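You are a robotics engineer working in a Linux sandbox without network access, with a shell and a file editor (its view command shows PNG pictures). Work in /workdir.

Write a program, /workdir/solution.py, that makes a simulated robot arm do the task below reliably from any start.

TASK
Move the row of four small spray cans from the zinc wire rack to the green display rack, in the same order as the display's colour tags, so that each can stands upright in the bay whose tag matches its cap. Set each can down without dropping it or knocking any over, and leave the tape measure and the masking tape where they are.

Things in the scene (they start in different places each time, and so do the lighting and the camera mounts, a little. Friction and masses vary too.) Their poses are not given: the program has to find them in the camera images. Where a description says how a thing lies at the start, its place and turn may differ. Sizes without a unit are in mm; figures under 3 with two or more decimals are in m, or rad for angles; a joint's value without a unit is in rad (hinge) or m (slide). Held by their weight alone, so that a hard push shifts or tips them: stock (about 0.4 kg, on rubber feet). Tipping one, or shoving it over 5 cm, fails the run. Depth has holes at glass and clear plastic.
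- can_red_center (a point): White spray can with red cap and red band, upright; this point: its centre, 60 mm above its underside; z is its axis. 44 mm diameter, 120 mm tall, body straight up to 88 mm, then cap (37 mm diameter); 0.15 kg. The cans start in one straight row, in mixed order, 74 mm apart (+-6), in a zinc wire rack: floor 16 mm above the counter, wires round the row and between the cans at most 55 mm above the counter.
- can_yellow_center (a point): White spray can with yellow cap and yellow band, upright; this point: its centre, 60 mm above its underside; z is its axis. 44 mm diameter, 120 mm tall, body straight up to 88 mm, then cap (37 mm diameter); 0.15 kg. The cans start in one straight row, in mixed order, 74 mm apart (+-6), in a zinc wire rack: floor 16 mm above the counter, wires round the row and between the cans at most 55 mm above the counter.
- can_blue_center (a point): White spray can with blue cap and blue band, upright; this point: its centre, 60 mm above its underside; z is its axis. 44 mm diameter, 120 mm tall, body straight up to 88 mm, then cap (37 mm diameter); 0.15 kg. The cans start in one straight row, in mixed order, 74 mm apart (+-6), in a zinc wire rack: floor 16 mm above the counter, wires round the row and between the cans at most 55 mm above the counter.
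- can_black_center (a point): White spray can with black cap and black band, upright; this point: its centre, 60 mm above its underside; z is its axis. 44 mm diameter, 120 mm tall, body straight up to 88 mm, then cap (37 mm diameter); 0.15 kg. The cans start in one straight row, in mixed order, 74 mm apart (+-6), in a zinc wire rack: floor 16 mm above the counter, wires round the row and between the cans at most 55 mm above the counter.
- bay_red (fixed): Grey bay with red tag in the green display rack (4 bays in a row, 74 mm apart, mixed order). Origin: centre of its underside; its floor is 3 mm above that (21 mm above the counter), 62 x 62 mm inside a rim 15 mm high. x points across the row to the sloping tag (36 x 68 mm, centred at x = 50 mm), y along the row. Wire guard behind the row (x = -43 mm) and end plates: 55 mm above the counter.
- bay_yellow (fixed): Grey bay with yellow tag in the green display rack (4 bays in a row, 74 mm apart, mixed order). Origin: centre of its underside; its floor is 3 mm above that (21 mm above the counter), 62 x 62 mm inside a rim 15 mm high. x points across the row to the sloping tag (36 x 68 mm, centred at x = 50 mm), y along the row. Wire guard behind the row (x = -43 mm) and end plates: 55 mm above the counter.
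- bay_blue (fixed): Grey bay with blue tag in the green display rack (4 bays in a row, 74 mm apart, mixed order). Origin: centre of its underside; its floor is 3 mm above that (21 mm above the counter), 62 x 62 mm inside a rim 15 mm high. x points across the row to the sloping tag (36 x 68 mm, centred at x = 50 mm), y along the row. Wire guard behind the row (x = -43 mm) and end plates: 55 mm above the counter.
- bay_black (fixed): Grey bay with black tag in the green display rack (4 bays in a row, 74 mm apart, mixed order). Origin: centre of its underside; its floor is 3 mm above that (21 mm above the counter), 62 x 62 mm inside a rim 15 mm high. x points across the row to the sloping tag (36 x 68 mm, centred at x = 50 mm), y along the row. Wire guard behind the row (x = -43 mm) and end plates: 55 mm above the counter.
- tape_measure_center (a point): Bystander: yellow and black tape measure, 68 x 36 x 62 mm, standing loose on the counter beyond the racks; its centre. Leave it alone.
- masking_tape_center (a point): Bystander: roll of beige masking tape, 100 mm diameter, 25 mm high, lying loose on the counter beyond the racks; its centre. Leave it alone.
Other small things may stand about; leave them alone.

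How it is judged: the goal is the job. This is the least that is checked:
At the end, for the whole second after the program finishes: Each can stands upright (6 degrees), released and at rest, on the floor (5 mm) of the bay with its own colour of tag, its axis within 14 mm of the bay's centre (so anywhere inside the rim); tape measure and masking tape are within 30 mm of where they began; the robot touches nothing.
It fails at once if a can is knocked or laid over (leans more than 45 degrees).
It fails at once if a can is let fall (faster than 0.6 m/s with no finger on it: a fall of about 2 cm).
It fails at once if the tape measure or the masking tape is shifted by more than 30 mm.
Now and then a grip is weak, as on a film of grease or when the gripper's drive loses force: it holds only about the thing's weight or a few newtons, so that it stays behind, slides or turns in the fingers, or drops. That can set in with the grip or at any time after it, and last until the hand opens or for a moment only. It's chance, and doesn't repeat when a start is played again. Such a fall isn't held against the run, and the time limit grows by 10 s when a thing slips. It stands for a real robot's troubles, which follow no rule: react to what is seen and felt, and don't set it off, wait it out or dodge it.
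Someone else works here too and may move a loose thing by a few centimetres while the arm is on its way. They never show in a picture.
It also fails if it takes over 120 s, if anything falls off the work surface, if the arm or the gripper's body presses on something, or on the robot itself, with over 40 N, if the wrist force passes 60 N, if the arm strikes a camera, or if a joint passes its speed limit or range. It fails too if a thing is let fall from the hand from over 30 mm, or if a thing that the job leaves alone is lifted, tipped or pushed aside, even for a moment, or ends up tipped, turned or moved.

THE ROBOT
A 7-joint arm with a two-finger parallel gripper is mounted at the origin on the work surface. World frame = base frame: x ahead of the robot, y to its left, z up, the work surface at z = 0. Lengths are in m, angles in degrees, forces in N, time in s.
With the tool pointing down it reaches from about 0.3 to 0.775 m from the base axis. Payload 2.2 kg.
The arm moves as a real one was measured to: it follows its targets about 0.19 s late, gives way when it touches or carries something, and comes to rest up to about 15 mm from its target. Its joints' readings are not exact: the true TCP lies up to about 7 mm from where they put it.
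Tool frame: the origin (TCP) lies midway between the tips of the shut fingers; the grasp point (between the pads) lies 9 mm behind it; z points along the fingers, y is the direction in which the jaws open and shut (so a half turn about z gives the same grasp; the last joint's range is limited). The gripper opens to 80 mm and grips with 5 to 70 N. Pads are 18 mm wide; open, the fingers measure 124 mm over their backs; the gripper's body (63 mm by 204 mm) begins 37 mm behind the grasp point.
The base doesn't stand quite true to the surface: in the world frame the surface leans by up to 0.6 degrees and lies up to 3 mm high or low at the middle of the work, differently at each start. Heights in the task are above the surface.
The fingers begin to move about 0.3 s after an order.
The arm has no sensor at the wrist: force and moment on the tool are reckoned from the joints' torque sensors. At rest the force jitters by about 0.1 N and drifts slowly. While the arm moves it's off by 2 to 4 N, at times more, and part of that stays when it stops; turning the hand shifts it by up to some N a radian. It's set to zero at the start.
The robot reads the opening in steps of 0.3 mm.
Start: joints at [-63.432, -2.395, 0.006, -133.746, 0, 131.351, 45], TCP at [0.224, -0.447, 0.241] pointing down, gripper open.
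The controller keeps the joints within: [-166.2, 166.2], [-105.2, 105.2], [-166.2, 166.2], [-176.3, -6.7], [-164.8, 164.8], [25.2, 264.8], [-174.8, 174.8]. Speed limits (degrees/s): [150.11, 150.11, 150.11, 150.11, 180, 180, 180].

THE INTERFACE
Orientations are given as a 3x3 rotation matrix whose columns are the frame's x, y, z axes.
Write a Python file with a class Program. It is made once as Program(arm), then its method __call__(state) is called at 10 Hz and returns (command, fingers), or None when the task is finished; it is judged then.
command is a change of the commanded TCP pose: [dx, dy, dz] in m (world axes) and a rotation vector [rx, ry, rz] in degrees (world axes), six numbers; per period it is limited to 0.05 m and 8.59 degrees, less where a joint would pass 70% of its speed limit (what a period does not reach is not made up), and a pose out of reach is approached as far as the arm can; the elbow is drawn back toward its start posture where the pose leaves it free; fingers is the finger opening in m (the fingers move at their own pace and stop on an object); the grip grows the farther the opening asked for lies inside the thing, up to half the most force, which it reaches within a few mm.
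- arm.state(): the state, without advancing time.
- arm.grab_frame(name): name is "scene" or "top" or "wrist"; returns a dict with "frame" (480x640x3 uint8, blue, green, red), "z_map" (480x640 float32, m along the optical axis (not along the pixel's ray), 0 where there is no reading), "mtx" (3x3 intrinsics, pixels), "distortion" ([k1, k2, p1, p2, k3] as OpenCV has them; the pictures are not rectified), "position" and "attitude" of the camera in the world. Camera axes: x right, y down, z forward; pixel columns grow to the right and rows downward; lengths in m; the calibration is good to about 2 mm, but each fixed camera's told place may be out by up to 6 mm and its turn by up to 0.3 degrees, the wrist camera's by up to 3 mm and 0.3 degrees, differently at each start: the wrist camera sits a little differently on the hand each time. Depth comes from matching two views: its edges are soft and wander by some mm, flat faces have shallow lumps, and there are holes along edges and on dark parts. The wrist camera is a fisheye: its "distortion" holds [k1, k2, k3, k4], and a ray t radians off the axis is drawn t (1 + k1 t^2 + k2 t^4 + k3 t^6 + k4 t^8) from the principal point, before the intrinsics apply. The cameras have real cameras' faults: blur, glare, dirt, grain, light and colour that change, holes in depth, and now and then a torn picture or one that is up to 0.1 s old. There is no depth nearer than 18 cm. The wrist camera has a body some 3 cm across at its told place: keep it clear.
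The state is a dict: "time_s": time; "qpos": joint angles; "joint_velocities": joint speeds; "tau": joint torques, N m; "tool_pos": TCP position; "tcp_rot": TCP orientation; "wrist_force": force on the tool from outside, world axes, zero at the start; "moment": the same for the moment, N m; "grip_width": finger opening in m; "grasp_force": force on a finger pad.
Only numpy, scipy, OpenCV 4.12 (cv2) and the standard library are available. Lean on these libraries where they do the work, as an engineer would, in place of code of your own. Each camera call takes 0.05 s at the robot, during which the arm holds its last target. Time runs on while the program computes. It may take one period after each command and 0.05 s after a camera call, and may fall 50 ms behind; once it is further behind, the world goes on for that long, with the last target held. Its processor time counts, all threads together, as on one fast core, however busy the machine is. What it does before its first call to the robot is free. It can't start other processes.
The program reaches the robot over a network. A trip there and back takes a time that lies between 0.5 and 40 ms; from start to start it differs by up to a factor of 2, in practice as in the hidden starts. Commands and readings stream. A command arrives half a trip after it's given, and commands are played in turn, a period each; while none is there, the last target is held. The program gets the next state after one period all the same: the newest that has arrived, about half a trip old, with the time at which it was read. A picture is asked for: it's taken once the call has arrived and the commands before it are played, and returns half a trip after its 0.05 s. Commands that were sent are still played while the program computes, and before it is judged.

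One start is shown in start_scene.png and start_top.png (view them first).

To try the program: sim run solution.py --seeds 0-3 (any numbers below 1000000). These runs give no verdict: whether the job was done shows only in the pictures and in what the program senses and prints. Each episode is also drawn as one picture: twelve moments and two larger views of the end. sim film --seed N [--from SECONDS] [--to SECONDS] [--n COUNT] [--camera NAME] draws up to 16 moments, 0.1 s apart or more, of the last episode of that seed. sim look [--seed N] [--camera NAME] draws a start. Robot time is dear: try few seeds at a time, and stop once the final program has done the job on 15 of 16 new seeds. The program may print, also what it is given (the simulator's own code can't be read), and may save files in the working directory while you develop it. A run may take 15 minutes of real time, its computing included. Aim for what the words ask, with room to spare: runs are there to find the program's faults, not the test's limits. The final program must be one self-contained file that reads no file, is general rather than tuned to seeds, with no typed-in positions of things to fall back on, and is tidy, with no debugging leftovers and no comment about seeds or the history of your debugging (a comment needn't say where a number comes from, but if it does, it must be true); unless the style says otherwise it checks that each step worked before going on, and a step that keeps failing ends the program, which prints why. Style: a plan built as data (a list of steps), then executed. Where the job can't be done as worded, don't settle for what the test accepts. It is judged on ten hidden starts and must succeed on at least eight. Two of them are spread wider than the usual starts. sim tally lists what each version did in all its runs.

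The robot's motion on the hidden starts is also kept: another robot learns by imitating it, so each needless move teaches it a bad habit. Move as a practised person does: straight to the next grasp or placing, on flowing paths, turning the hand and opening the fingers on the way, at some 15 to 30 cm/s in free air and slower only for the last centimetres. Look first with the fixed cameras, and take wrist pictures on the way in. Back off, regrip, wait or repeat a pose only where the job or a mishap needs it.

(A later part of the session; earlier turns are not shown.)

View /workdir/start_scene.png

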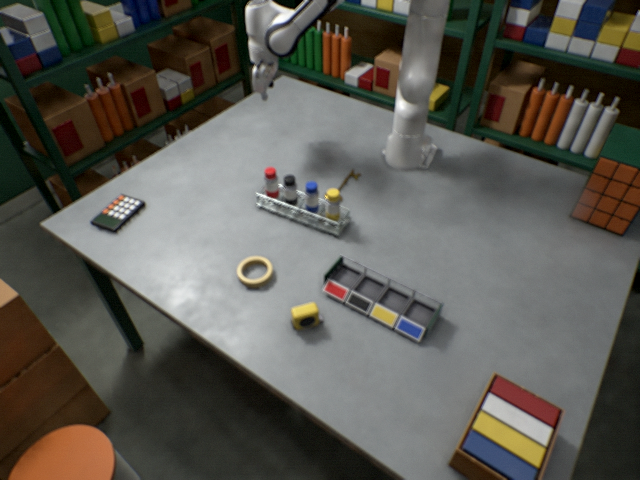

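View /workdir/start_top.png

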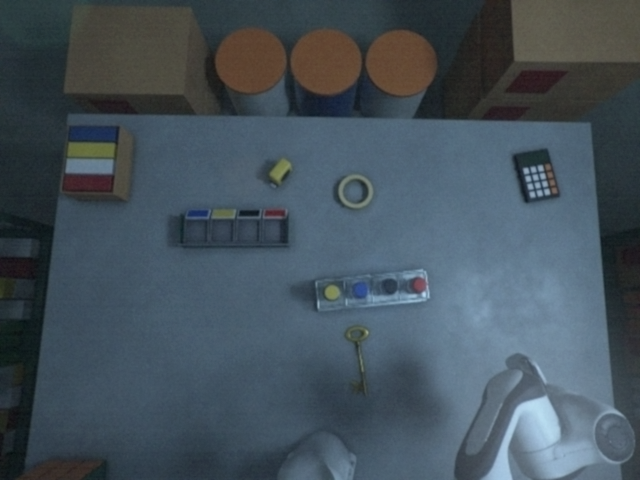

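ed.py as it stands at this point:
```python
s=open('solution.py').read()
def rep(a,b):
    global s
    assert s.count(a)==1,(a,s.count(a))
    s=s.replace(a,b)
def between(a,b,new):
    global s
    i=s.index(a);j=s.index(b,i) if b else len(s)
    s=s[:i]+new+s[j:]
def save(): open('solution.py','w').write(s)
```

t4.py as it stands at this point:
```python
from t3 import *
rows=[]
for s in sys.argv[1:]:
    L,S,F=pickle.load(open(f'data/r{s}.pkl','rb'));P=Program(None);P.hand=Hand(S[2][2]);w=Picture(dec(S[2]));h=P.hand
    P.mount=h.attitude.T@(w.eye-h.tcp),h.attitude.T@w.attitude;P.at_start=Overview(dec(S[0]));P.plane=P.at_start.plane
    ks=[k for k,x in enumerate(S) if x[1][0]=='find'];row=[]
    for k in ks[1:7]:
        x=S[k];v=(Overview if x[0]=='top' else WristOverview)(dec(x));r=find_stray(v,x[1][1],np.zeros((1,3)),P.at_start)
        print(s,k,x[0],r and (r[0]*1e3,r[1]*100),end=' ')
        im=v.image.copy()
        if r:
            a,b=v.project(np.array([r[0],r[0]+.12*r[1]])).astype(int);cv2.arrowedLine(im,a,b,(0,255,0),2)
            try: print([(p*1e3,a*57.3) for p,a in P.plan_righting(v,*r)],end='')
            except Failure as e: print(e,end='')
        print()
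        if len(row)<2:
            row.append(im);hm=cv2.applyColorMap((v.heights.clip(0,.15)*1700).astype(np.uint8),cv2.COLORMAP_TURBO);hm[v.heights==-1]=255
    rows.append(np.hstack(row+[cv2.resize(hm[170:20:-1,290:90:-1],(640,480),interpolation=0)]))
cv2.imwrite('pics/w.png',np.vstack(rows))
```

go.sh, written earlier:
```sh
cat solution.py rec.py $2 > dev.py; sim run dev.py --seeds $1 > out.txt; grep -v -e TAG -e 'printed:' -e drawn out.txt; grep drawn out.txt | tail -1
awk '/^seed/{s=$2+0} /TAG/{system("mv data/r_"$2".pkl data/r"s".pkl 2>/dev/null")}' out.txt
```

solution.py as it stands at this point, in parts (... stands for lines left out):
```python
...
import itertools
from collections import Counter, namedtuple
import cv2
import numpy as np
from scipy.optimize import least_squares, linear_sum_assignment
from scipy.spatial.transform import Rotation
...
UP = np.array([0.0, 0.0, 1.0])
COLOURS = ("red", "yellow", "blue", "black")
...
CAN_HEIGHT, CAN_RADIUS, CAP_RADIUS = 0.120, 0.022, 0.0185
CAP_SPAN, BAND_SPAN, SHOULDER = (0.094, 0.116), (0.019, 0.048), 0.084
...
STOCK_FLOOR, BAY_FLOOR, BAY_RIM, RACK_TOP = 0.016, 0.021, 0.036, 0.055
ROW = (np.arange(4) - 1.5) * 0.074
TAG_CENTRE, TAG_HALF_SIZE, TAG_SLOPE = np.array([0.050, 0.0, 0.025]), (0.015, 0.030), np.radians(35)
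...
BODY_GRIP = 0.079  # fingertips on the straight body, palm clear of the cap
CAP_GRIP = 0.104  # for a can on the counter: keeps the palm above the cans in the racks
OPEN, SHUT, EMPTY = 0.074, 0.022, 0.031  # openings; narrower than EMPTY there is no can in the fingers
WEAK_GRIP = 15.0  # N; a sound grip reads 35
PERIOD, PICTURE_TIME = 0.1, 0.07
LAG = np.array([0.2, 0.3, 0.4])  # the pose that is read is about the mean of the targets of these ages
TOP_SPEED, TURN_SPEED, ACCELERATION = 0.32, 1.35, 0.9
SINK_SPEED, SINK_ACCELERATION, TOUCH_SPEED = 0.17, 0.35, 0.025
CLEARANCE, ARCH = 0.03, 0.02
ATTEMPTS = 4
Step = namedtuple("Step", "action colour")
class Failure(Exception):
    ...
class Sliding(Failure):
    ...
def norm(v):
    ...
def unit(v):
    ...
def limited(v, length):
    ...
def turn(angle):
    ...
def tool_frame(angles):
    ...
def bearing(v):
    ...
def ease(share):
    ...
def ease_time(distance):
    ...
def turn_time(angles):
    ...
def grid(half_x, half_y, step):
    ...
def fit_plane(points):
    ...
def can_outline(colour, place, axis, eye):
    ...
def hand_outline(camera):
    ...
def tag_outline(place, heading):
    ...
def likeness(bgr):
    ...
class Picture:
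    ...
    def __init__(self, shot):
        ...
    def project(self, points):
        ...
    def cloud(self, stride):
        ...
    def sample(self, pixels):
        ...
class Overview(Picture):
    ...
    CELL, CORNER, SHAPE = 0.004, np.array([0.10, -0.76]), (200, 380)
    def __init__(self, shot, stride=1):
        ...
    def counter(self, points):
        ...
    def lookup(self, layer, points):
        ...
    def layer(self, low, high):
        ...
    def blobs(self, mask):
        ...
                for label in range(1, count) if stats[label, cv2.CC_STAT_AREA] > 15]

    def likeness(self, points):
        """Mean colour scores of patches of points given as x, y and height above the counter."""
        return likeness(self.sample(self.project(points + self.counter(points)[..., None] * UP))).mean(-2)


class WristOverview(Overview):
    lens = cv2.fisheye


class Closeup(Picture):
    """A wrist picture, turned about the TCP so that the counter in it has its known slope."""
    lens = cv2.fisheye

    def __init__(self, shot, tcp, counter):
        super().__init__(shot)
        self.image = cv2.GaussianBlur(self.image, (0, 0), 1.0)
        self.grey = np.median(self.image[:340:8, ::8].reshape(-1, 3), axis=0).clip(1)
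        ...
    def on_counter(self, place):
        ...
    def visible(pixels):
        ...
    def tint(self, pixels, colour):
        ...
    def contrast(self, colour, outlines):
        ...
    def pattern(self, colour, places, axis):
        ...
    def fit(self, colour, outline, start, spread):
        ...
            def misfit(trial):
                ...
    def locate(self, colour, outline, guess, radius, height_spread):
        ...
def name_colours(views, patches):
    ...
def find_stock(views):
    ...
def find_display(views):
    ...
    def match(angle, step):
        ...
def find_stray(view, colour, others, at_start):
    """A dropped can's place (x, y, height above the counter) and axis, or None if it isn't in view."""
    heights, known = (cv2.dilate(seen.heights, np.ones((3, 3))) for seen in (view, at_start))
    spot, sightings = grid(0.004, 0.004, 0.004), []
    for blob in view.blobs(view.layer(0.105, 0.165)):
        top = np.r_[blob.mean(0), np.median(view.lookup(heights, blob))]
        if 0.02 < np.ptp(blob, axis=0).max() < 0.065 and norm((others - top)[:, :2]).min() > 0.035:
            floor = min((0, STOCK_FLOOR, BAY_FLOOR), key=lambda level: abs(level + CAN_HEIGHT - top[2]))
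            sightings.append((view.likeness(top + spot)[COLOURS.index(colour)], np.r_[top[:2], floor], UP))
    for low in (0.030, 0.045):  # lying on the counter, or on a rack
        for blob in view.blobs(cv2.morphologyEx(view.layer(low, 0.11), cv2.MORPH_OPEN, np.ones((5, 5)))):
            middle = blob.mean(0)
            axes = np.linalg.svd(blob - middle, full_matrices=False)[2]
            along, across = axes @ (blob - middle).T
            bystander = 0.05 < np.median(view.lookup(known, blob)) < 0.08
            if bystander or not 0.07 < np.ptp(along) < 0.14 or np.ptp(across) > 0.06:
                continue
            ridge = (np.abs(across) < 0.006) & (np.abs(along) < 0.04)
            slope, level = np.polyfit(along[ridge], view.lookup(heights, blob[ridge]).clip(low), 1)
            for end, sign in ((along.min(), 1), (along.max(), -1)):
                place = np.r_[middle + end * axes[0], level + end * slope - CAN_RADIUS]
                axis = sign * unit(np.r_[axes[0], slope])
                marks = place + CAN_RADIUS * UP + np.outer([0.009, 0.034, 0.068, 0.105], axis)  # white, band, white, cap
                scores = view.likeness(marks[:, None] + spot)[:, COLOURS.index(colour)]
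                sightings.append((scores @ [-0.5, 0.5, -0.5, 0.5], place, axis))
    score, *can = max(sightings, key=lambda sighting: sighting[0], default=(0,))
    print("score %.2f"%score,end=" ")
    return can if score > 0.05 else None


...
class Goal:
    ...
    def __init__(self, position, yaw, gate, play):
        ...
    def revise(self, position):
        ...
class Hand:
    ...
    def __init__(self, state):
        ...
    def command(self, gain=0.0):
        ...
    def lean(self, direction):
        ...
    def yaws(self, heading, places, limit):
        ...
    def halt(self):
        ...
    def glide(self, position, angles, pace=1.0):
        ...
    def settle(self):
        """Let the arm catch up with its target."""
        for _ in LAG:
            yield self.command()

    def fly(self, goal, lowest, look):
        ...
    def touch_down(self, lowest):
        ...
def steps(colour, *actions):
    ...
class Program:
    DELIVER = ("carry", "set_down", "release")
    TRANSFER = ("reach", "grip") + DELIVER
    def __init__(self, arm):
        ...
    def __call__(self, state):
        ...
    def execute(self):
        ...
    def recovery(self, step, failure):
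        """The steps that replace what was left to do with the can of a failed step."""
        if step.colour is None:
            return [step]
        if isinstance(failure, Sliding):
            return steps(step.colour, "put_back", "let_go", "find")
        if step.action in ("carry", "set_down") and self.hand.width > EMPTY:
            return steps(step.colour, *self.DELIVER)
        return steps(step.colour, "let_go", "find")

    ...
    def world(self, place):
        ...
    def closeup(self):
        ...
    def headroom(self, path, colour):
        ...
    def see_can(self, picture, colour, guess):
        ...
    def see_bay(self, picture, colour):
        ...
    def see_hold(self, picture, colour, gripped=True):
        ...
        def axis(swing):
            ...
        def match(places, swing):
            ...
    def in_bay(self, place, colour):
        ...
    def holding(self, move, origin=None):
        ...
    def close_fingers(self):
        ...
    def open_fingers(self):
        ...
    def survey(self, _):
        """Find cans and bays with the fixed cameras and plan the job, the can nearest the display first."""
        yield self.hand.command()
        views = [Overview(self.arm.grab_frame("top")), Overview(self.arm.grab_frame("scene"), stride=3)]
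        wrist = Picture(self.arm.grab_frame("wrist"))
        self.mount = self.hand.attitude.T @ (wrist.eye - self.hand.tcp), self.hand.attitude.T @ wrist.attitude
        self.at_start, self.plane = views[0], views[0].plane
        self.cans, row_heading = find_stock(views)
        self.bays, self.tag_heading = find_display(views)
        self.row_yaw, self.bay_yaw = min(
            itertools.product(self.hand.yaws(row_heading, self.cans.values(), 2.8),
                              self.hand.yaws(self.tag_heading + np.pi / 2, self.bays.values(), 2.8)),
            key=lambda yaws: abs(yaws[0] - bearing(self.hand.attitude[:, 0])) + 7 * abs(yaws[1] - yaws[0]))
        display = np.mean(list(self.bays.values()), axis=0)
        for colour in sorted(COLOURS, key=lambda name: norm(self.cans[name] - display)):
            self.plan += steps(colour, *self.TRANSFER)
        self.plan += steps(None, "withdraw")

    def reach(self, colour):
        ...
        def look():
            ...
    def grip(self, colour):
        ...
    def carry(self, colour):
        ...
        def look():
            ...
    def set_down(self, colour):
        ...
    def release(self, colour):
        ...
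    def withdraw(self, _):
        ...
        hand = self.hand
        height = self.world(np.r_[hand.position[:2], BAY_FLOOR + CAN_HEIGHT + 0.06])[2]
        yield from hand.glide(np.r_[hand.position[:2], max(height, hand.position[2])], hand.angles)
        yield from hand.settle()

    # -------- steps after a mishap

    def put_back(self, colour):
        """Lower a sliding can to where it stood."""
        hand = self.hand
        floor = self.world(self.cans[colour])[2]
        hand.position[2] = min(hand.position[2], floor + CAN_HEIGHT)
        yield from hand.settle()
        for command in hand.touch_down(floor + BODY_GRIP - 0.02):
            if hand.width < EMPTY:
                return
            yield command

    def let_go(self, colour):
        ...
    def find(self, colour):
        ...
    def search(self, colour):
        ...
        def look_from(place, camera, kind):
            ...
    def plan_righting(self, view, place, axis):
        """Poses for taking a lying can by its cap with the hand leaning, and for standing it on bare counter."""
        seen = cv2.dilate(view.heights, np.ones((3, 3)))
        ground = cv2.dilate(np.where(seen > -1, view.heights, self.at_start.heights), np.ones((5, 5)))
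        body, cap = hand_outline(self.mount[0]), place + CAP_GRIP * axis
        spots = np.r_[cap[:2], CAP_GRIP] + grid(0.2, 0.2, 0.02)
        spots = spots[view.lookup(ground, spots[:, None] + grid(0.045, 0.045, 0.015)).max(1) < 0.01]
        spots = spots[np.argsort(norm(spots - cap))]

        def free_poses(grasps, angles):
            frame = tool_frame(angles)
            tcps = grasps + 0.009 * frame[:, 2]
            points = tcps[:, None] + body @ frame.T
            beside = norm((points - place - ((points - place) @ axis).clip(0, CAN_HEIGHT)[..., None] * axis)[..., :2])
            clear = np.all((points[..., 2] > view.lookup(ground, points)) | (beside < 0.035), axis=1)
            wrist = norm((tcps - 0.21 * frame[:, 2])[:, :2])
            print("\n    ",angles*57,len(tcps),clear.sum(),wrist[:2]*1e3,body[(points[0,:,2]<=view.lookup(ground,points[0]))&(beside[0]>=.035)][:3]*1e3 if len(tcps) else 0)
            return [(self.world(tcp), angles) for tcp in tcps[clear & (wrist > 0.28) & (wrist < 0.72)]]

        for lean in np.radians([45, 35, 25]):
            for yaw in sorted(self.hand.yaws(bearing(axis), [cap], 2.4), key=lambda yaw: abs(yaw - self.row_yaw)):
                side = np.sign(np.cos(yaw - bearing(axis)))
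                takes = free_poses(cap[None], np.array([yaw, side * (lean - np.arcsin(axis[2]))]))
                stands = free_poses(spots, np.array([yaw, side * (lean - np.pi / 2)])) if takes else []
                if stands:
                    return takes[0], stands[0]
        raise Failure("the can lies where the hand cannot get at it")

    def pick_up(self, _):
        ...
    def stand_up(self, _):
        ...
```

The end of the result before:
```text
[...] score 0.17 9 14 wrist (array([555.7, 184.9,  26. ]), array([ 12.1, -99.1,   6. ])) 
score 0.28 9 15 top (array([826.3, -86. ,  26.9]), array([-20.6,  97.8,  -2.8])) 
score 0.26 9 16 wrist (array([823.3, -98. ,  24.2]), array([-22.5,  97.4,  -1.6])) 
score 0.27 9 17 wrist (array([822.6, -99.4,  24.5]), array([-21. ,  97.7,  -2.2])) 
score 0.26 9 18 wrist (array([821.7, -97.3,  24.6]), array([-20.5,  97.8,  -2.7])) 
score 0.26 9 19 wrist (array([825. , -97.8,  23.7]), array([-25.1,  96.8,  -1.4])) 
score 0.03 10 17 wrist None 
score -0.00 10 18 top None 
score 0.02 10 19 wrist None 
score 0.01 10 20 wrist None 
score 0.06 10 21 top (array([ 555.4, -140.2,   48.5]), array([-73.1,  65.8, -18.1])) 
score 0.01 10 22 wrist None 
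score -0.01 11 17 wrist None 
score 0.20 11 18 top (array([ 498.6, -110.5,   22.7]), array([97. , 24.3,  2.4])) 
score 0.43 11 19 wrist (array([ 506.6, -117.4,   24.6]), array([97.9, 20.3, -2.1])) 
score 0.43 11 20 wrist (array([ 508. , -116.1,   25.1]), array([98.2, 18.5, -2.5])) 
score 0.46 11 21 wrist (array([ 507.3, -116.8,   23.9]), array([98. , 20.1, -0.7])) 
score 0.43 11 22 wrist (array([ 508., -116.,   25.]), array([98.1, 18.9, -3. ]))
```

```bash
cd /workdir; python3 - <<'E'
from ed import *
rep('''class WristOverview(Overview):
    lens = cv2.fisheye
''','''class WristOverview(Overview):
    lens = cv2.fisheye

    def __init__(self, shot):
        super().__init__({**shot, "z_map": shot["z_map"][:325]})  # further down, the fingers spoil the depth
''')
rep("or np.ptp(across) > 0.06:","or not 0.028 < np.ptp(across) < 0.06:")
rep("score > 0.05 else","score > 0.1 else")
rep("beside < 0.035","beside < 0.042")
rep("wrist < 0.72","wrist < 0.75")
save()
E
python3 t4.py 9 10 11 3 5| cut -c1-260
```

```text
9 14 wrist None 
9 15 top (array([826.3, -86. ,  26.9]), array([-20.6,  97.8,  -2.8])) the can lies where the hand cannot get at it
9 16 wrist (array([823.3, -98. ,  24.1]), array([-22.5,  97.4,  -1.6])) the can lies where the hand cannot get at it
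9 17 wrist (array([822.6, -99.4,  24.4]), array([-21. ,  97.7,  -2.2])) the can lies where the hand cannot get at it
9 18 wrist (array([821.7, -97.3,  24.6]), array([-20.5,  97.8,  -2.6])) the can lies where the hand cannot get at it
9 19 wrist (array([825. , -97.8,  23.7]), array([-25.1,  96.8,  -1.3])) the can lies where the hand cannot get at it
10 17 wrist None 
10 18 top None 
10 19 wrist None 
10 20 wrist None 
10 21 top None 
10 22 wrist None 
11 17 wrist None 
11 18 top (array([ 498.6, -110.5,   22.7]), array([97. , 24.3,  2.4])) [(array([593.4, -86.7,  16.8]), array([14.1, 43.6])), (array([ 585.6, -183.7,   96. ]), array([ 14.1, -45. ]))]
11 19 wrist (array([ 506.6, -117.4,   24.6]), array([97.9, 20.3, -2.2])) [(array([603.2, -97.4,  13.2]), array([11.7, 36.2])), (array([615.7, -14.8,  96.7]), array([ 11.7, -55. ]))]
11 20 wrist (array([ 508. , -116.1,   25.1]), array([98.2, 18.5, -2.5])) [(array([604.9, -97.9,  13.3]), array([10.7, 36.4])), (array([617.4, -15.5,  96.7]), array([ 10.7, -55. ]))]
11 21 wrist (array([ 507.3, -116.8,   23.9]), array([98. , 20.1, -0.8])) [(array([604.1, -96.9,  13.9]), array([11.6, 35.4])), (array([616.4, -14.4,  96.7]), array([ 11.6, -55. ]))]
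11 22 wrist (array([ 508., -116.,   25.]), array([98.1, 18.9, -3. ])) [(array([604.8, -97.3,  12.8]), array([10.9, 36.7])), (array([617.3, -14.9,  96.7]), array([ 10.9, -55. ]))]
Traceback (most recent call last):
  File "/workdir/t4.py", line 19, in <module>
    cv2.imwrite('pics/w.png',np.vstack(rows))
                             ~~~~~~~~~^^^^^^
ValueError: all the input array dimensions except for the concatenation axis must match exactly, but along dimension 1, the array at index 0 has size 1920 and the array at index 3 has size 640
```

```bash
cd /workdir; cat > inj2.py <<'E'
_init=Program.__init__
def _i2(s,arm):
    _init(s,arm);real=s.carry
    def lay(c):
        s.carry=real;s.cur=('lay',c);h=s.hand;s.plan=steps(None,'withdraw')
        y=np.sign(np.mean(list(s.bays.values()),0)[1])*.25
        yield from h.glide(h.position+[0,0,.16],h.angles)
        a=np.array([h.angles[0]+(.5 if y>0 else 0),.5 if y>0 else -.5])
        yield from h.glide(np.array([.36,y,.26]),a)
        yield from h.glide(np.array([.36,y,.1]),a)
        yield from h.touch_down(.05)
        yield from s.open_fingers()
        yield from h.glide(h.position-.08*h.attitude[:,2],a)
        raise Failure('test: laid over')
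    s.carry=lay
    rec=s.recovery
    s.recovery=lambda st,f: steps(st.colour,'let_go','find') if 'test' in str(f) else rec(st,f)
Program.__init__=_i2
E
bash go.sh 9,11 inj2.py
```

```text
seed 9: ran (41.93 s, 0.16 s of it while the program computed)
  peaks (forces smoothed over 0.04 s; joint_speed as a share of its limit): {'wrist_N': 5.3, 'joint_speed': 0.7}
    10.8 s, carry yellow: test: laid over
    24.2 s, stand_up yellow: felt nothing under the can
    29.1 s, grip yellow: the fingers did not close on the can
    33.0 s, grip yellow: the fingers did not close on the can
    36.8 s, grip yellow: the fingers did not close on the can
    40.6 s, grip yellow: the fingers did not close on the can
    Stopping with the job unfinished: this step failed 4 times.
seed 11: ran (24.66 s, 0.34 s of it while the program computed)
  peaks (forces smoothed over 0.04 s; joint_speed as a share of its limit): {'wrist_N': 21.93, 'joint_speed': 0.35}
    10.0 s, carry black: test: laid over
    14.3 s, find black: the can is nowhere to be seen
    17.3 s, find black: the can is nowhere to be seen
    20.3 s, find black: the can is nowhere to be seen
    23.3 s, find black: the can is nowhere to be seen
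    Stopping with the job unfinished: this step failed 4 times.
2 run
seed 11 drawn, picture: /workdir/pics/film_25_11.png
```

```bash
cd /workdir; python3 t4.py 9 11| cut -c1-260; python3 - <<'E'
import pickle,numpy as np
np.set_printoptions(precision=0,suppress=True,linewidth=200)
L,S,F=pickle.load(open('data/r9.pkl','rb'))
for c,st,p,*_ in L[120:270:4]: print(c[0],'%.1f'%st['time_s'],p*1e3,st['tool_pos']*1e3,st['qpos'],st['wrist_force'],round(st['grip_width']*1e3))
E
ls pics
```

View /workdir/pics/w.png

View /workdir/pics/film_25_9.png

```text
9 7 wrist (array([343.5, 271. ,  23.7]), array([ 65.4, -75.7,  -1.2])) [(array([408. , 196.3,  15.4]), array([-49.2,  35.7])), (array([416.3,  86.7,  99.5]), array([-49.2, -55. ]))]
9 8 wrist (array([492. , 116.7,   0. ]), array([  0.,   0., 100.])) [(array([498.3, 116.7,  97.6]), array([  0., -45.])), (array([498.3,  36.7,  98. ]), array([  0., -45.]))]
9 13 wrist (array([492.7, 116.4,   0. ]), array([  0.,   0., 100.])) [(array([499.1, 116.4,  97.6]), array([  0., -45.])), (array([499.1,  36.4,  98. ]), array([  0., -45.]))]
9 18 wrist (array([493.6, 115.7,   0. ]), array([  0.,   0., 100.])) [(array([499.9, 115.7,  97.6]), array([  0., -45.])), (array([499.9,  35.7,  98. ]), array([  0., -45.]))]
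9 23 wrist (array([491.4, 116.5,   0. ]), array([  0.,   0., 100.])) [(array([497.8, 116.5,  97.7]), array([  0., -45.])), (array([497.8,  36.5,  98. ]), array([  0., -45.]))]
11 8 wrist None 
11 9 top None 
11 10 wrist None 
11 11 wrist (array([113.4,  27.4,  23.7]), array([-10.8, -99.3,  -5. ])) the can lies where the hand cannot get at it
11 12 top None 
11 13 wrist None 
find 12.6 [387. 223. 220.] [386. 226. 202.] [  20.   -6.   10. -144.    4.  136.  119.] [ 0.  1. -2.] 74
find 13.0 [387. 223. 260.] [385. 224. 221.] [  20.   -9.   10. -145.    3.  135.  133.] [-1. -1. -3.] 74
find 13.4 [387. 223. 260.] [383. 222. 255.] [  20.  -13.   10. -143.    3.  130.  148.] [-3. -2. -2.] 74
pick_up 13.9 [397. 210. 260.] [386. 217. 256.] [  21.  -13.    8. -143.    4.  130.  146.] [-0.  1. -3.] 74
pick_up 14.3 [409. 195. 260.] [394. 195. 258.] [  23.  -11.   -4. -141.   23.  123.  113.] [-1. -1. -4.] 74
pick_up 14.7 [409. 195. 247.] [408. 186. 255.] [  23.   -3.  -10. -132.   31.  110.   93.] [ 0. -1. -3.] 74
pick_up 15.1 [409. 195. 198.] [409. 191. 239.] [  23.    0.  -10. -132.   32.  110.   91.] [ 0.  1. -3.] 74
pick_up 15.5 [409. 195. 132.] [411. 192. 187.] [  22.    6.   -8. -133.   35.  115.   87.] [-0. -3. -4.] 74
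pick_up 15.9 [409. 195.  69.] [410. 192. 120.] [  20.   14.   -5. -133.   38.  122.   81.] [-0.  1. -3.] 74
pick_up 16.3 [409. 195.  27.] [405. 190.  60.] [  17.   22.   -2. -133.   42.  128.   76.] [-0.  0. -1.] 74
pick_up 16.7 [409. 195.  20.] [406. 191.  25.] [  15.   27.    1. -131.   42.  132.   74.] [-0.  1. -2.] 74
pick_up 17.1 [409. 195.  20.] [409. 194.  22.] [  13.   28.    3. -130.   42.  132.   74.] [-1. -0. -3.] 70
pick_up 17.5 [409. 195.  25.] [410. 196.  22.] [  11.   28.    5. -130.   42.  133.   74.] [-0.  0. -1.] 36
pick_up 17.9 [409. 195. 103.] [412. 195.  26.] [   9.   28.    6. -131.   42.  133.   74.] [-1.  0. -7.] 36
pick_up 18.3 [409. 195. 212.] [419. 197. 113.] [   8.   16.    7. -132.   37.  124.   81.] [-1.  1. -4.] 36
pick_up 18.7 [409. 195. 260.] [413. 197. 222.] [   7.    2.    6. -132.   34.  112.   88.] [-1. -1. -5.] 36
stand_up 19.1 [421. 186. 260.] [410. 192. 253.] [   7.   -2.    6. -132.   32.  109.   91.] [ 0. -2. -6.] 36
stand_up 19.5 [447. 165. 260.] [436. 175. 250.] [   9.   -3.    6. -132.   20.  118.   99.] [ 1. -1. -3.] 36
stand_up 19.9 [476. 142. 260.] [462. 154. 253.] [  10.   -6.   11. -137.  -12.  131.  123.] [-0. -0. -4.] 36
stand_up 20.3 [496. 127. 260.] [482. 135. 255.] [   9.   -5.   16. -139.  -51.  132.  155.] [ 0.  0. -2.] 36
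stand_up 20.7 [498. 125. 250.] [493. 121. 249.] [   9.   -2.   19. -139.  -69.  125.  170.] [-0.  2. -3.] 36
stand_up 21.1 [498. 125. 191.] [496. 121. 236.] [  12.    0.   16. -139.  -71.  124.  173.] [-1.  2. -3.] 36
stand_up 21.5 [498. 125. 133.] [497. 121. 207.] [  49.    5.  -22. -138.  -71.  127.  174.] [-2.  3. -1.] 36
stand_up 21.9 [498. 125. 119.] [491. 124. 166.] [  81.   16.  -55. -139.  -65.  137.  174.] [-1.  1. -3.] 36
stand_up 22.3 [498. 125. 109.] [495. 124. 157.] [  83.   20.  -57. -138.  -63.  140.  174.] [-3.  1. -3.] 36
stand_up 22.7 [498. 125.  99.] [497. 124. 147.] [  83.   22.  -57. -138.  -61.  143.  174.] [ 1. -0. -2.] 36
stand_up 23.1 [498. 125.  89.] [498. 124. 136.] [  83.   26.  -58. -137.  -59.  145.  174.] [-1.  1. -3.] 36
stand_up 23.5 [498. 125.  79.] [498. 125. 126.] [  84.   28.  -58. -137.  -58.  147.  174.] [-1.  1. -3.] 36
stand_up 23.9 [498. 125.  69.] [498. 125. 116.] [  84.   31.  -58. -137.  -56.  149.  174.] [-2. -0. -0.] 36
let_go 24.3 [498. 125.  64.] [498. 125. 106.] [  84.   34.  -58. -137.  -54.  151.  174.] [ 0.  1. -0.] 36
withdraw 24.7 [498. 125.  68.] [500. 125. 104.] [  84.   35.  -58. -137.  -54.  152.  174.] [-1.  1.  2.] 49
withdraw 25.1 [498. 125. 137.] [500. 124. 119.] [  88.   35.  -62. -138.  -54.  152.  174.] [-3. -1. -3.] 74
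withdraw 25.5 [498. 125. 203.] [502. 128. 205.] [ 103.   23.  -77. -139.  -57.  141.  170.] [-0.  1. -1.] 74
withdraw 25.9 [498. 125. 206.] [494. 126. 250.] [ 125.   11.  -98. -139.  -60.  132.  166.] [-2.  0. -2.] 74
find 26.3 [498. 125. 206.] [489. 126. 245.] [ 125.   12.  -98. -140.  -56.  134.  162.] [-1.  2. -0.] 74
find 26.7 [498. 125. 206.] [488. 120. 248.] [ 133.   11. -113. -139.  -28.  138.  135.] [-2. -1. -1.] 74
reach 27.1 [497. 124. 206.] [489. 118. 247.] [ 131.    5. -116. -133.   -1.  130.  108.] [-0.  1. -0.] 74
reach 27.6 [490. 119. 160.] [493. 120. 243.] [ 118.    1. -105. -130.    5.  128.  112.] [ 1. -0. -0.] 74
d.png
f.png
film_10_0.png
film_10_1.png
film_12_1.png
film_12_2.png
film_18_3.png
film_18_4.png
film_18_5.png
film_18_6.png
film_18_7.png
film_18_8.png
film_20_3.png
film_20_5.png
film_23_10.png
film_23_11.png
film_23_9.png
film_25_11.png
film_25_9.png
scenes.png
tops.png
w.png
```

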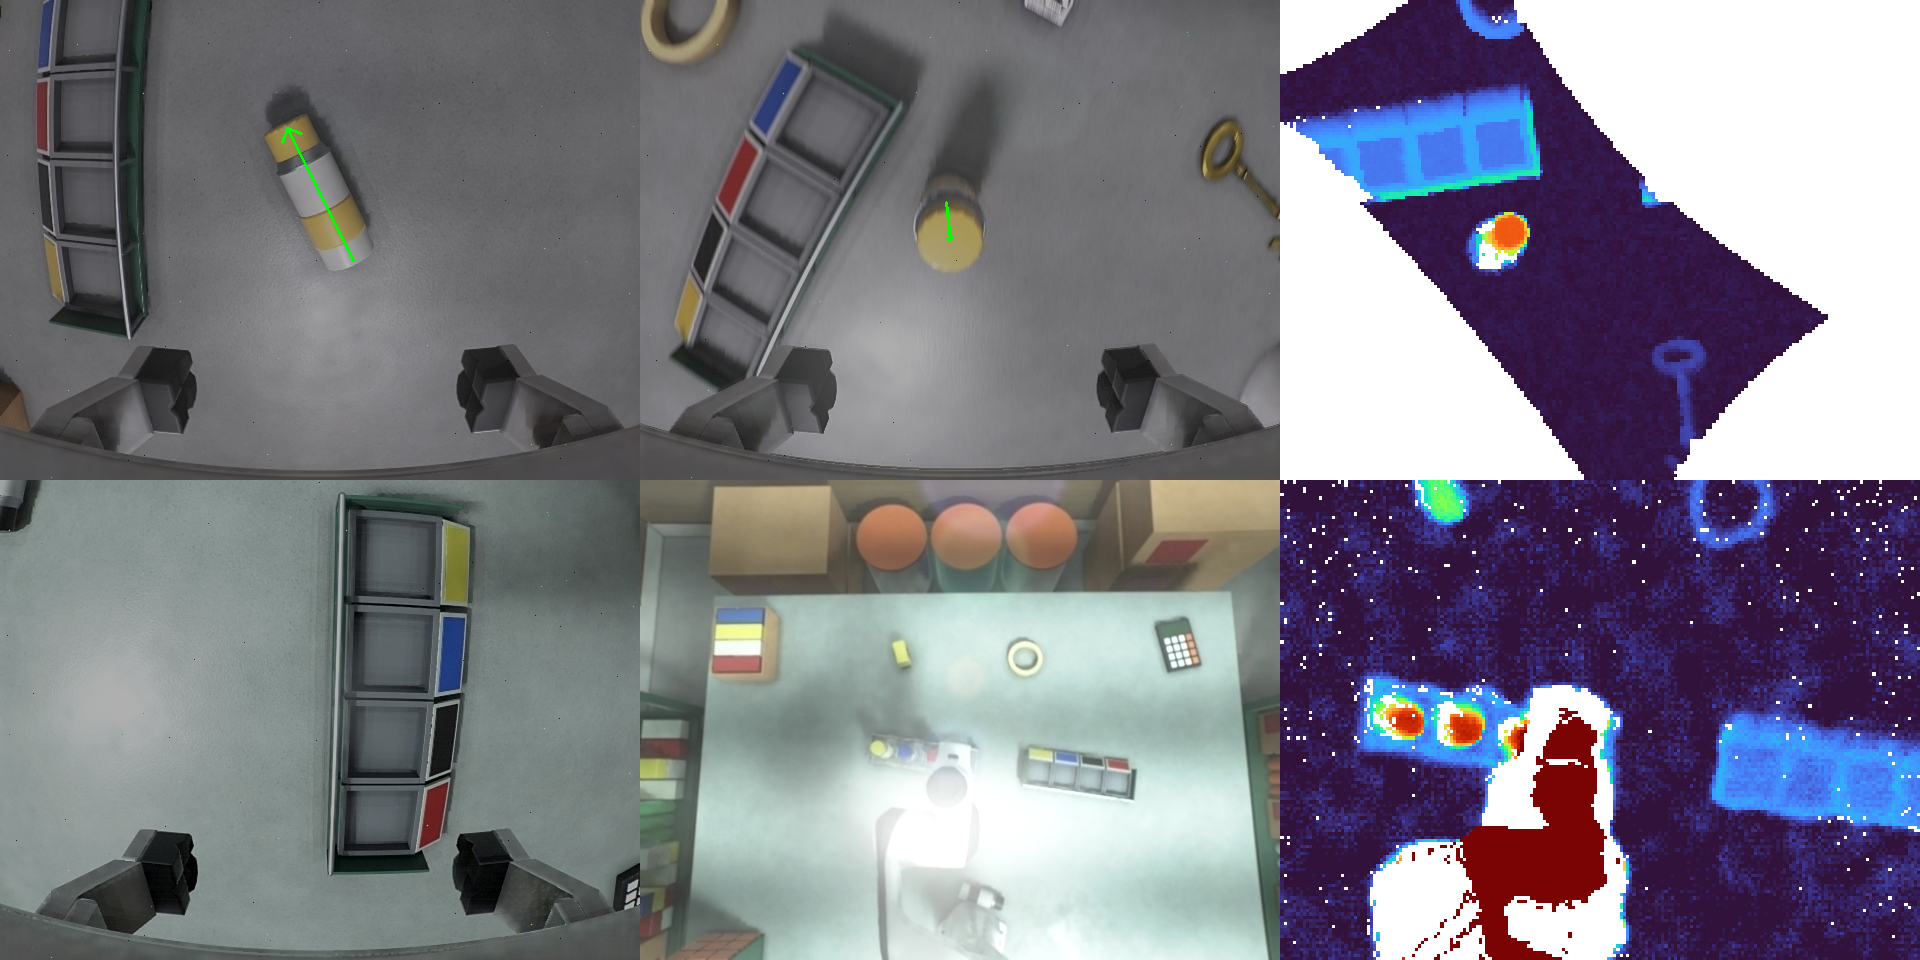

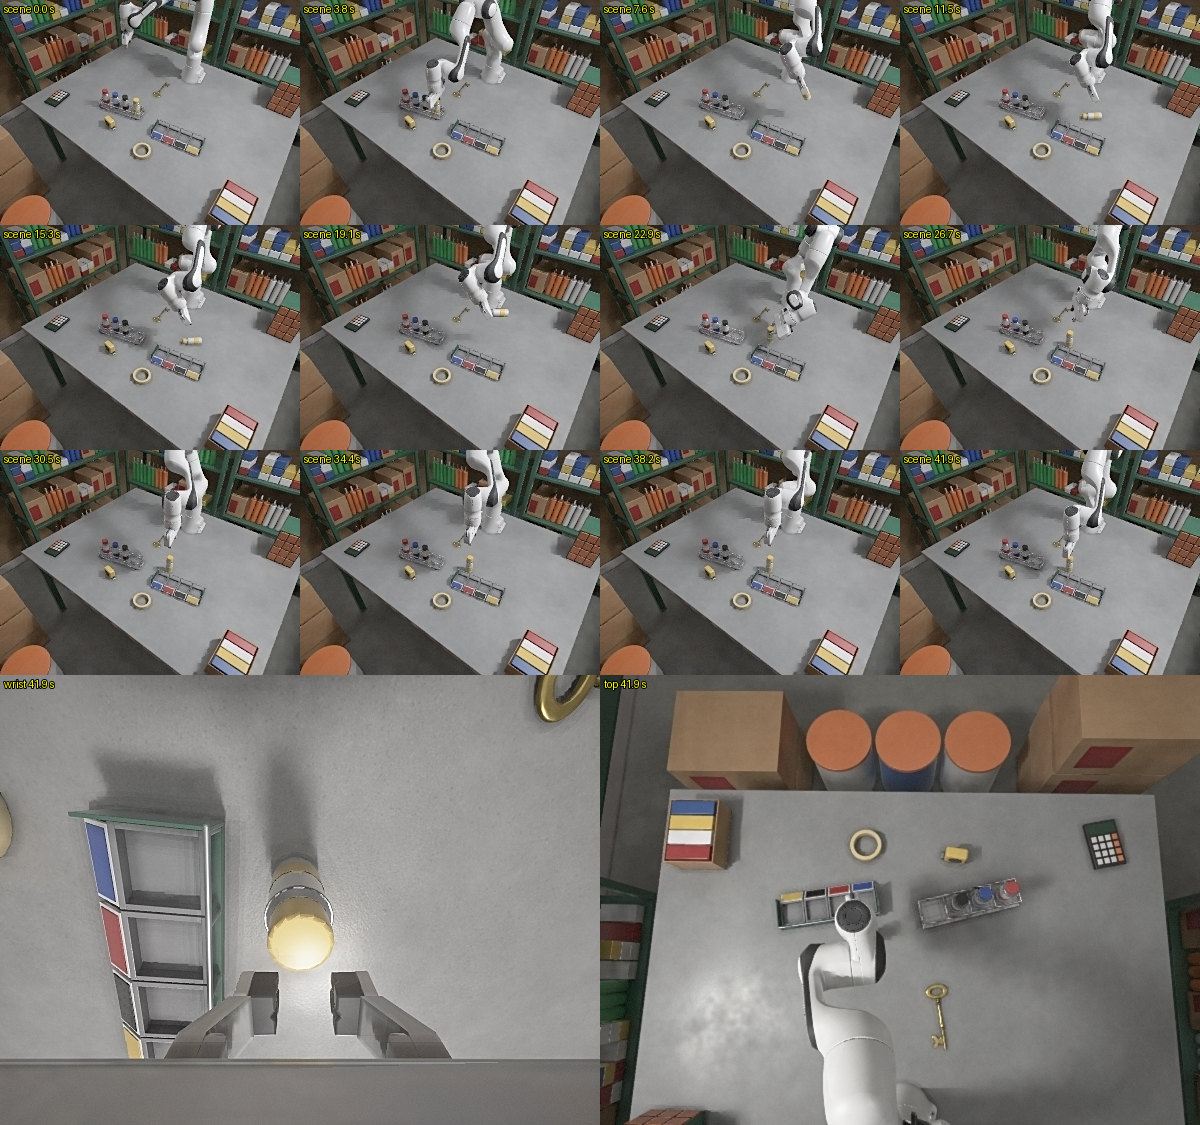

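```bash
cd /workdir; python3 - <<'E'
from ed import *
between("    def yaws(","    def halt",'''    def can_turn(self, angles, place):
        """Whether the last joint stays well in range at a place; leaning sideways turns it too."""
        yaw = angles[0] - bearing(place)
        return abs(self.last_joint - yaw + 1.3 * angles[1] * np.sin(yaw)) < 2.8

    def yaws(self, heading, places):
        """The yaws along a heading, either way round, that the hand can take at all the places."""
        return [yaw for yaw in heading + np.pi * np.arange(-3, 4) if all(self.can_turn([yaw, 0], at) for at in places)]

''')
s2=__import__('ed');s2.s=s2.s.replace(".values(), 2.8)",".values())")
rep('''        """Let the arm catch up with its target."""
        for _ in LAG:
            yield self.command()
''','''        """Let the arm catch up; if it stays far off, commands were cut short and are counted anew from its pose."""
        for _ in LAG:
            yield self.command()
        for _ in LAG:
            if norm(self.tcp - self.sent[0]) < 0.018 and np.abs(self.attitude - self.sent[1]).max() < 0.06:
                return
            yield self.command()
        self.sent = self.tcp.copy(), self.attitude.copy()
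''')
between("        def free_poses(","        raise Failure(\"the can lies",'''        def free_pose(grasp, *angles):
            frame = tool_frame(angles)
            tcp = grasp + 0.009 * frame[:, 2]
            points = tcp + body @ frame.T
            off_can = points - place - np.outer(((points - place) @ axis).clip(0, CAN_HEIGHT), axis)
            clear = np.all((points[:, 2] > view.lookup(ground, points)) | (norm(off_can[:, :2]) < 0.042))
            in_reach = 0.28 < norm((tcp - 0.21 * frame[:, 2])[:2]) < 0.75 and self.hand.can_turn(angles, tcp)
            return (self.world(tcp), np.array(angles)) if clear and in_reach else None

        for lean in np.radians([45, 35, 25]):
            for yaw in sorted(self.hand.yaws(bearing(axis), [cap]), key=lambda option: abs(option - self.row_yaw)):
                side = np.sign(np.cos(yaw - bearing(axis)))
                take = free_pose(cap, yaw, side * (lean - np.arcsin(axis[2])))
                for spot in spots if take else ():
                    # The hand ends up pointing away from the base.
                    stand = free_pose(spot, bearing(spot) + np.pi * (side < 0), side * (lean - np.pi / 2))
                    if stand:
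                        return take, stand
''')
rep("steps(step.colour, *self.DELIVER)",'steps(step.colour, "steady", *self.DELIVER)')
rep('''    def put_back(''','''    def steady(self, _):
        yield from self.hand.settle()

    def put_back(''')
save()
E
cat inj2.py > inj3.py; cat >> inj3.py <<'E'
_fs=find_stock
def find_stock(v):
    c,h=_fs(v);return {k:p+[.028,-.03,0] for k,p in c.items()},h
E
bash go.sh 9,12 inj3.py; python3 an.py sum 9 12; python3 an.py log 9 1.5 5
```

```text
seed 9: ran (51.53 s, 0.33 s of it while the program computed)
  peaks (forces smoothed over 0.04 s; joint_speed as a share of its limit): {'wrist_N': 5.65, 'joint_speed': 0.72}
    11.3 s, carry yellow: test: laid over
    25.0 s, stand_up yellow: felt nothing under the can
    33.3 s, reach yellow: could not line up
    41.8 s, carry yellow: could not line up
    45.9 s, carry yellow: could not line up
    50.2 s, carry yellow: could not line up
    Stopping with the job unfinished: this step failed 4 times.
seed 12: ran (49.28 s, 0.5 s of it while the program computed)
  peaks (forces smoothed over 0.04 s; joint_speed as a share of its limit): {'wrist_N': 4.97, 'joint_speed': 0.7}
    12.3 s, carry black: test: laid over
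    26.2 s, stand_up black: felt nothing under the can
    34.3 s, reach black: could not line up
    38.9 s, reach black: could not line up
    43.4 s, reach black: could not line up
    48.0 s, reach black: could not line up
    Stopping with the job unfinished: this step failed 4 times.
2 run
seed 12 drawn, picture: /workdir/pics/film_27_12.png
seed 9
  grip     yellow 4.9 [-3.3 -0.4  0.2] w42.9 f35 [-0.3  0.  79.1  0.2] [35, 96, 86, 84, 77, 77, 84, 86, 92, 92, 96, 96, 96, 92, 92, 86, 81, 90, 75, 90, 92] []
  grip     yellow 37.2 [ 1.6 -7.8  8.3] w35.5 f35 [-11.7   0.  111.9   1.9] [35, 96, 86, 84, 77, 77, 84, 86, 92, 92, 96, 96, 96, 92, 92, 86, 81, 90, 75, 90, 92] []
seed 12
  grip     black  5.6 [-2.3  0.8  1.2] w42.9 f35 [-0.2  0.  80.2 -0.3] [43, 40, 70, 69, 54, 32, 58, 53, 59, 56, 69, 69, 66, 69, 62, 67, 62, 56, 29, 72, 77, 69, 70, 70, 69, 72, 74, 74, 66, 35, 74, 70, 70, 74, 69, 74, 77, 75, 75, 69, 35, 77, 82, 74, 75, 74, 75, 74, 74, 74] []
reach 1.58 [ 436.3 -254.7  239.8] [ 365.7 -319.5  235.6] [2.2 2.  0. ] F [-0.4 -0.7 -2.9] 74.1 0
reach 1.68 [ 459.8 -233.6  239.8] [ 386.1 -296.3  236.5] [2.2 2.  0. ] F [-1.  -0.5 -1.5] 74.1 0
reach 1.78 [ 482.7 -213.   239.8] [ 407.4 -273.4  238.6] [2.2 2.  0. ] F [-1.1 -1.5 -1.7] 74.1 0
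reach 1.88 [ 504.7 -193.3  239.8] [ 429.8 -251.   240.4] [2.2 2.  0. ] F [-1.1  0.4 -1.9] 74.1 0
reach 1.98 [ 525.4 -174.7  239.8] [ 452.8 -229.1  241.3] [4.1 1.4 0. ] F [-0.7  0.  -2.9] 74.1 0
reach 2.08 [ 544.5 -157.5  239.8] [ 475.7 -208.2  241.5] [5.1 1.1 0. ] F [-2.2 -0.6 -3.2] 74.1 0
reach 2.18 [ 561.8 -142.   239.8] [ 497.9 -189.   241.1] [5.6 1.1 0. ] F [-1.2 -2.2 -1.7] 74.1 0
reach 2.28 [ 576.8 -128.5  236.3] [ 519.2 -171.   240.7] [5.9 1.1 0. ] F [-2.  -2.4 -2. ] 74.1 0
reach 2.38 [ 589.3 -117.3  229.3] [ 539.2 -154.3  240.4] [6.  1.2 0. ] F [-1.4  0.7 -0.2] 74.1 0
reach 2.48 [ 603.8 -104.3  207.3] [ 557.3 -139.1  239.6] [6.1 1.2 0. ] F [-1.2  0.  -1.1] 74.1 0
        shot 3 [578.8 -78.   21.8] 0.36
reach 2.66 [ 607.8 -100.7  193.3] [ 582.7 -116.4  233. ] [6.1 1.3 0. ] F [ 0.1 -0.4 -1. ] 74.1 0
reach 2.76 [594.7 -90.2 173.9] [ 590.9 -108.6  225.7] [6.2 1.4 0. ] F [-1.4 -1.4 -1.8] 74.1 0
        shot 4 [577.5 -77.6  21.4] 0.96
reach 2.94 [586.6 -84.3 166. ] [601.2 -97.6 201.7] [6.2 1.4 0. ] F [ 0.1 -0.3 -2.7] 74.1 0
reach 3.04 [577.7 -77.1 156.3] [603.1 -93.9 188.9] [5.2 1.5 0. ] F [ 0.4 -1.9 -0.7] 74.1 0
        shot 5 [577.8 -76.8  18.9] 0.87
reach 3.22 [577.7 -77.1 156.3] [596.  -85.2 167.3] [3.3 1.7 0. ] F [-2.1 -0.4 -2.8] 74.1 0
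reach 3.32 [576.8 -76.2 156.3] [591.7 -80.6 159.9] [1.4 1.8 0. ] F [-0.8 -1.1 -2.6] 74.1 0
        shot 6 [576.4 -75.8  18.9] 0.85
reach 3.50 [576.8 -76.2 152.8] [584.5 -74.6 149.4] [-0.   1.3  0. ] F [ 0.8 -0.1 -1.5] 74.1 0
reach 3.60 [576.8 -76.2 145.7] [582.6 -74.2 148.4] [-1.1  0.8  0. ] F [-0.1 -0.1 -0.3] 74.1 0
reach 3.70 [576.8 -76.2 135.2] [581.  -75.  148.6] [-2.   0.6  0. ] F [-0.6 -2.4 -1.6] 74.1 0
reach 3.80 [576.8 -76.2 124.2] [579.3 -75.9 147.3] [-2.5  0.5  0. ] F [ 0.9 -2.4 -3.6] 74.1 0
reach 3.90 [576.8 -76.2 115. ] [576.9 -76.6 143.3] [-2.5  0.6  0. ] F [ 0.3 -1.7 -1.7] 74.1 0
reach 4.00 [576.8 -76.2 107.8] [573.9 -76.9 137. ] [-1.9  0.8  0. ] F [ 1.3  2.  -1. ] 74.1 0
reach 4.10 [576.8 -76.2 102.7] [571.6 -76.7 128.3] [-0.9  0.9  0. ] F [-1.2 -1.9 -4.7] 74.1 0
grip 4.20 [576.8 -76.2 100.3] [570.6 -76.4 118.8] [ 0.   0.9 -0.5] F [-2.7 -0.3  0.4] 74.1 0
grip 4.30 [576.8 -76.2 100.3] [570.4 -76.1 110.2] [ 1.   0.9 -0.7] F [-2.  -0.2 -0.6] 74.1 0
grip 4.40 [576.8 -76.2 100.3] [570.1 -76.  103.6] [ 2.   0.8 -0.7] F [-3.8  0.2 -1.4] 74.1 0
grip 4.50 [576.8 -76.2 100.3] [569.9 -75.9  99.6] [ 3.   0.8 -0.5] F [-1.5 -0.9 -1.6] 74.1 0
grip 4.60 [576.8 -76.2 100.3] [570.  -76.   98.4] [ 4.   0.7 -0.2] F [-0.5 -1.3  0.4] 70.1 0
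grip 4.70 [576.8 -76.2 100.3] [570.9 -76.2  98.9] [ 4.9  0.7 -0. ] F [-0.7 -3.  -1.7] 60.6 0
grip 4.80 [576.8 -76.2 100.3] [572.3 -76.5  99.9] [ 4.9  0.7 -0. ] F [-1.8  0.5 -1.7] 50.9 0
lay 4.90 [576.8 -76.2 104.5] [573.5 -76.6 100.4] [ 1.5  0.5 -0. ] F [-0.4  0.1 -1.6] 42.9 35
lay 5.00 [576.8 -76.2 116. ] [573.8 -76.7 100.4] [-0.3  0.4 -0. ] F [-1.5 -0.7 -0.5] 42.9 35
```

```bash
cd /workdir; python3 - <<'E'
import pickle,numpy as np
np.set_printoptions(precision=0,suppress=True,linewidth=200)
L,S,F=pickle.load(open('data/r9.pkl','rb'))
for c,st,p,tr,*_ in L[180:320:3]: print(c[0],'%.1f'%st['time_s'],p*1e3,st['tool_pos']*1e3,tr*1e3,st['qpos'],st['tcp_rot'][:,2]*100,round(st['grip_width']*1e3))
E
```

```text
pick_up 18.8 [418. 185. 258.] [422. 188. 200.] [-2. -1. -0.] [  11.    2.    5. -135.   28.  123.   92.] [-27.  33. -90.] 36
stand_up 19.1 [419. 187. 260.] [417. 186. 249.] [ 2.  2. -0.] [  11.   -4.    5. -134.   26.  117.   95.] [-27.  33. -91.] 36
stand_up 19.4 [423. 199. 260.] [417. 185. 253.] [ 3.  3. -0.] [  11.   -5.    4. -134.   24.  116.   95.] [-26.  30. -92.] 36
stand_up 19.7 [431. 217. 260.] [422. 194. 255.] [ 3.  4. -0.] [  14.   -5.    5. -133.   16.  119.   96.] [-21.  17. -96.] 36
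stand_up 20.0 [439. 239. 260.] [435. 217. 255.] [ 3.  4. -0.] [  18.   -5.    8. -134.    3.  127.   97.] [  -5.    1. -100.] 36
stand_up 20.3 [449. 262. 260.] [450. 241. 251.] [ 3.  4. -0.] [  19.   -5.   11. -138.  -14.  141.   99.] [ 22.  -7. -97.] 36
stand_up 20.6 [457. 282. 260.] [457. 265. 253.] [ 3.  4. -0.] [  17.   -6.   13. -144.  -42.  160.  111.] [ 51.   0. -86.] 36
stand_up 20.9 [464. 298. 260.] [455. 272. 256.] [ 3.  4. -0.] [   9.   -6.   17. -144.  -80.  170.  137.] [ 65.  10. -75.] 36
stand_up 21.2 [467. 306. 260.] [457. 280. 258.] [ 3.  4. -0.] [  14.   -4.   12. -139. -114.  172.  166.] [ 72.  20. -66.] 36
stand_up 21.5 [467. 306. 250.] [459. 289. 264.] [ 4.  3. -0.] [  41.   -3.  -14. -138. -121.  172.  172.] [ 73.  25. -64.] 36
stand_up 21.8 [467. 306. 208.] [460. 288. 260.] [ 5.  3. -0.] [  66.   -3.  -39. -137. -124.  171.  173.] [ 72.  26. -64.] 36
stand_up 22.1 [467. 306. 158.] [466. 291. 254.] [ 5.  3. -0.] [  98.   -5.  -70. -137. -126.  167.  174.] [ 74.  25. -62.] 36
stand_up 22.4 [467. 306. 126.] [471. 291. 230.] [ 5.  3. -0.] [ 124.  -13.  -94. -139. -131.  156.  174.] [ 77.  24. -59.] 36
stand_up 22.7 [467. 306. 119.] [464. 287. 189.] [ 6.  9. -0.] [ 131.  -25. -101. -141. -135.  148.  171.] [ 75.  25. -61.] 36
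stand_up 23.0 [467. 306. 112.] [462. 292. 176.] [ 8. 15. -0.] [ 132.  -31. -102. -142. -136.  144.  167.] [ 74.  26. -62.] 36
stand_up 23.3 [467. 306. 104.] [462. 300. 169.] [10. 15. -0.] [ 134.  -34. -103. -141. -136.  141.  166.] [ 74.  26. -62.] 36
stand_up 23.6 [467. 306.  97.] [465. 299. 161.] [11. 15. -0.] [ 135.  -37. -105. -141. -137.  140.  165.] [ 74.  26. -62.] 36
stand_up 23.9 [467. 306.  89.] [466. 299. 154.] [12. 15. -0.] [ 135.  -39. -106. -141. -138.  139.  165.] [ 74.  26. -62.] 36
stand_up 24.2 [467. 306.  82.] [467. 300. 146.] [12. 15. -0.] [ 136.  -40. -107. -141. -139.  137.  165.] [ 74.  26. -62.] 36
stand_up 24.5 [467. 306.  74.] [467. 300. 139.] [12. 15. -0.] [ 137.  -42. -108. -140. -141.  137.  165.] [ 74.  26. -62.] 36
stand_up 24.8 [467. 306.  67.] [467. 300. 132.] [12. 15. -0.] [ 138.  -43. -109. -140. -142.  136.  165.] [ 74.  26. -62.] 36
let_go 25.1 [467. 306.  64.] [467. 300. 124.] [12. 15. -0.] [ 138.  -44. -110. -140. -143.  135.  165.] [ 74.  26. -62.] 36
let_go 25.4 [467. 306.  64.] [467. 300. 121.] [12. 15. -0.] [ 139.  -45. -110. -140. -143.  135.  165.] [ 74.  26. -62.] 40
withdraw 25.7 [467. 306.  96.] [469. 301. 122.] [-1. -0. -0.] [ 139.  -45. -110. -140. -143.  135.  165.] [ 74.  26. -62.] 69
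withdraw 26.0 [467. 306. 159.] [465. 297. 149.] [-3. -2. -0.] [ 133.  -44. -105. -142. -142.  136.  164.] [ 75.  28. -61.] 74
withdraw 26.3 [467. 306. 203.] [466. 292. 218.] [-3. -2. -0.] [ 121.  -37.  -92. -143. -132.  143.  159.] [ 75.  29. -60.] 74
withdraw 26.6 [467. 306. 205.] [463. 290. 261.] [-3. -2. -0.] [ 112.  -32.  -81. -143. -124.  147.  155.] [ 76.  28. -59.] 74
withdraw 26.9 [467. 306. 205.] [460. 288. 262.] [-3. -2. -0.] [ 110.  -30.  -80. -143. -123.  149.  155.] [ 75.  27. -60.] 74
find 27.2 [467. 306. 205.] [459. 287. 261.] [-1. -1. -0.] [ 110.  -29.  -80. -143. -123.  150.  155.] [ 75.  27. -60.] 74
find 27.5 [467. 306. 205.] [458. 292. 231.] [-0. -0. -0.] [ 118.  -29.  -89. -142. -139.  152.  164.] [ 74.  36. -57.] 74
find 27.8 [467. 306. 205.] [454. 292. 212.] [-0. -0. -0.] [ 126.  -23. -101. -138. -113.  167.  141.] [ 57.  34. -75.] 74
find 28.1 [467. 306. 205.] [461. 307. 226.] [-0. -0. -0.] [ 128.  -15. -101. -139.  -75.  167.  109.] [ 49.  25. -83.] 74
reach 28.4 [467. 306. 207.] [460. 299. 224.] [-3. -2. -0.] [ 128.  -19.  -95. -136.  -52.  149.   88.] [ 35.   8. -93.] 74
reach 28.8 [464. 305. 208.] [458. 301. 224.] [-3. -1. -0.] [ 129.  -22.  -95. -134.  -47.  144.   83.] [ 27.   8. -96.] 74
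reach 29.1 [459. 302. 208.] [456. 300. 226.] [-3. -1. -0.] [ 129.  -19.  -95. -134.  -42.  144.   88.] [ 26.   7. -96.] 74
reach 29.4 [452. 299. 208.] [447. 299. 224.] [-3. -1. -0.] [ 131.  -13.  -96. -134.  -36.  142.  102.] [ 25.  -1. -97.] 74
reach 29.7 [446. 296. 208.] [438. 294. 222.] [-3. -1. -0.] [ 140.   -9. -102. -133.  -34.  135.  124.] [ 23. -14. -96.] 74
reach 30.0 [440. 293. 208.] [434. 288. 227.] [-3. -1. -0.] [ 145.  -10. -106. -129.  -34.  126.  146.] [ 18. -23. -96.] 74
reach 30.3 [437. 291. 197.] [430. 285. 227.] [ 0.  1. -0.] [ 149.  -14. -108. -126.  -33.  119.  165.] [ 10. -27. -96.] 74
reach 30.8 [436. 290. 153.] [427. 280. 210.] [ 1.  1. -0.] [ 163.  -13. -125. -124.  -25.  117.  174.] [ -2. -27. -96.] 74
reach 31.2 [436. 289. 139.] [425. 265. 188.] [ 7. 13. -0.] [ 165.  -13. -129. -127.  -25.  121.  174.] [ -3. -26. -96.] 74
reach 31.6 [436. 290. 139.] [426. 264. 186.] [13. 15. -0.] [ 165.  -13. -129. -127.  -25.  122.  174.] [ -3. -26. -97.] 74
reach 32.0 [437. 290. 139.] [430. 266. 187.] [15. 15. -0.] [ 165.  -14. -129. -126.  -25.  122.  174.] [ -3. -25. -97.] 74
reach 32.5 [437. 290. 139.] [432. 267. 186.] [15. 15. -0.] [ 165.  -14. -129. -126.  -25.  122.  174.] [ -3. -25. -97.] 74
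reach 32.8 [436. 290. 139.] [432. 267. 186.] [15. 15. -0.] [ 165.  -14. -129. -126.  -25.  122.  174.] [ -3. -25. -97.] 74
withdraw 33.3 [436. 290. 143.] [432. 267. 186.] [ 6.  6. -0.] [ 165.  -14. -129. -126.  -25.  122.  174.] [ -3. -25. -97.] 74
withdraw 33.6 [436. 290. 182.] [431. 265. 187.] [-2. -1. -0.] [ 165.  -14. -129. -126.  -25.  122.  174.] [ -4. -25. -97.] 74
```

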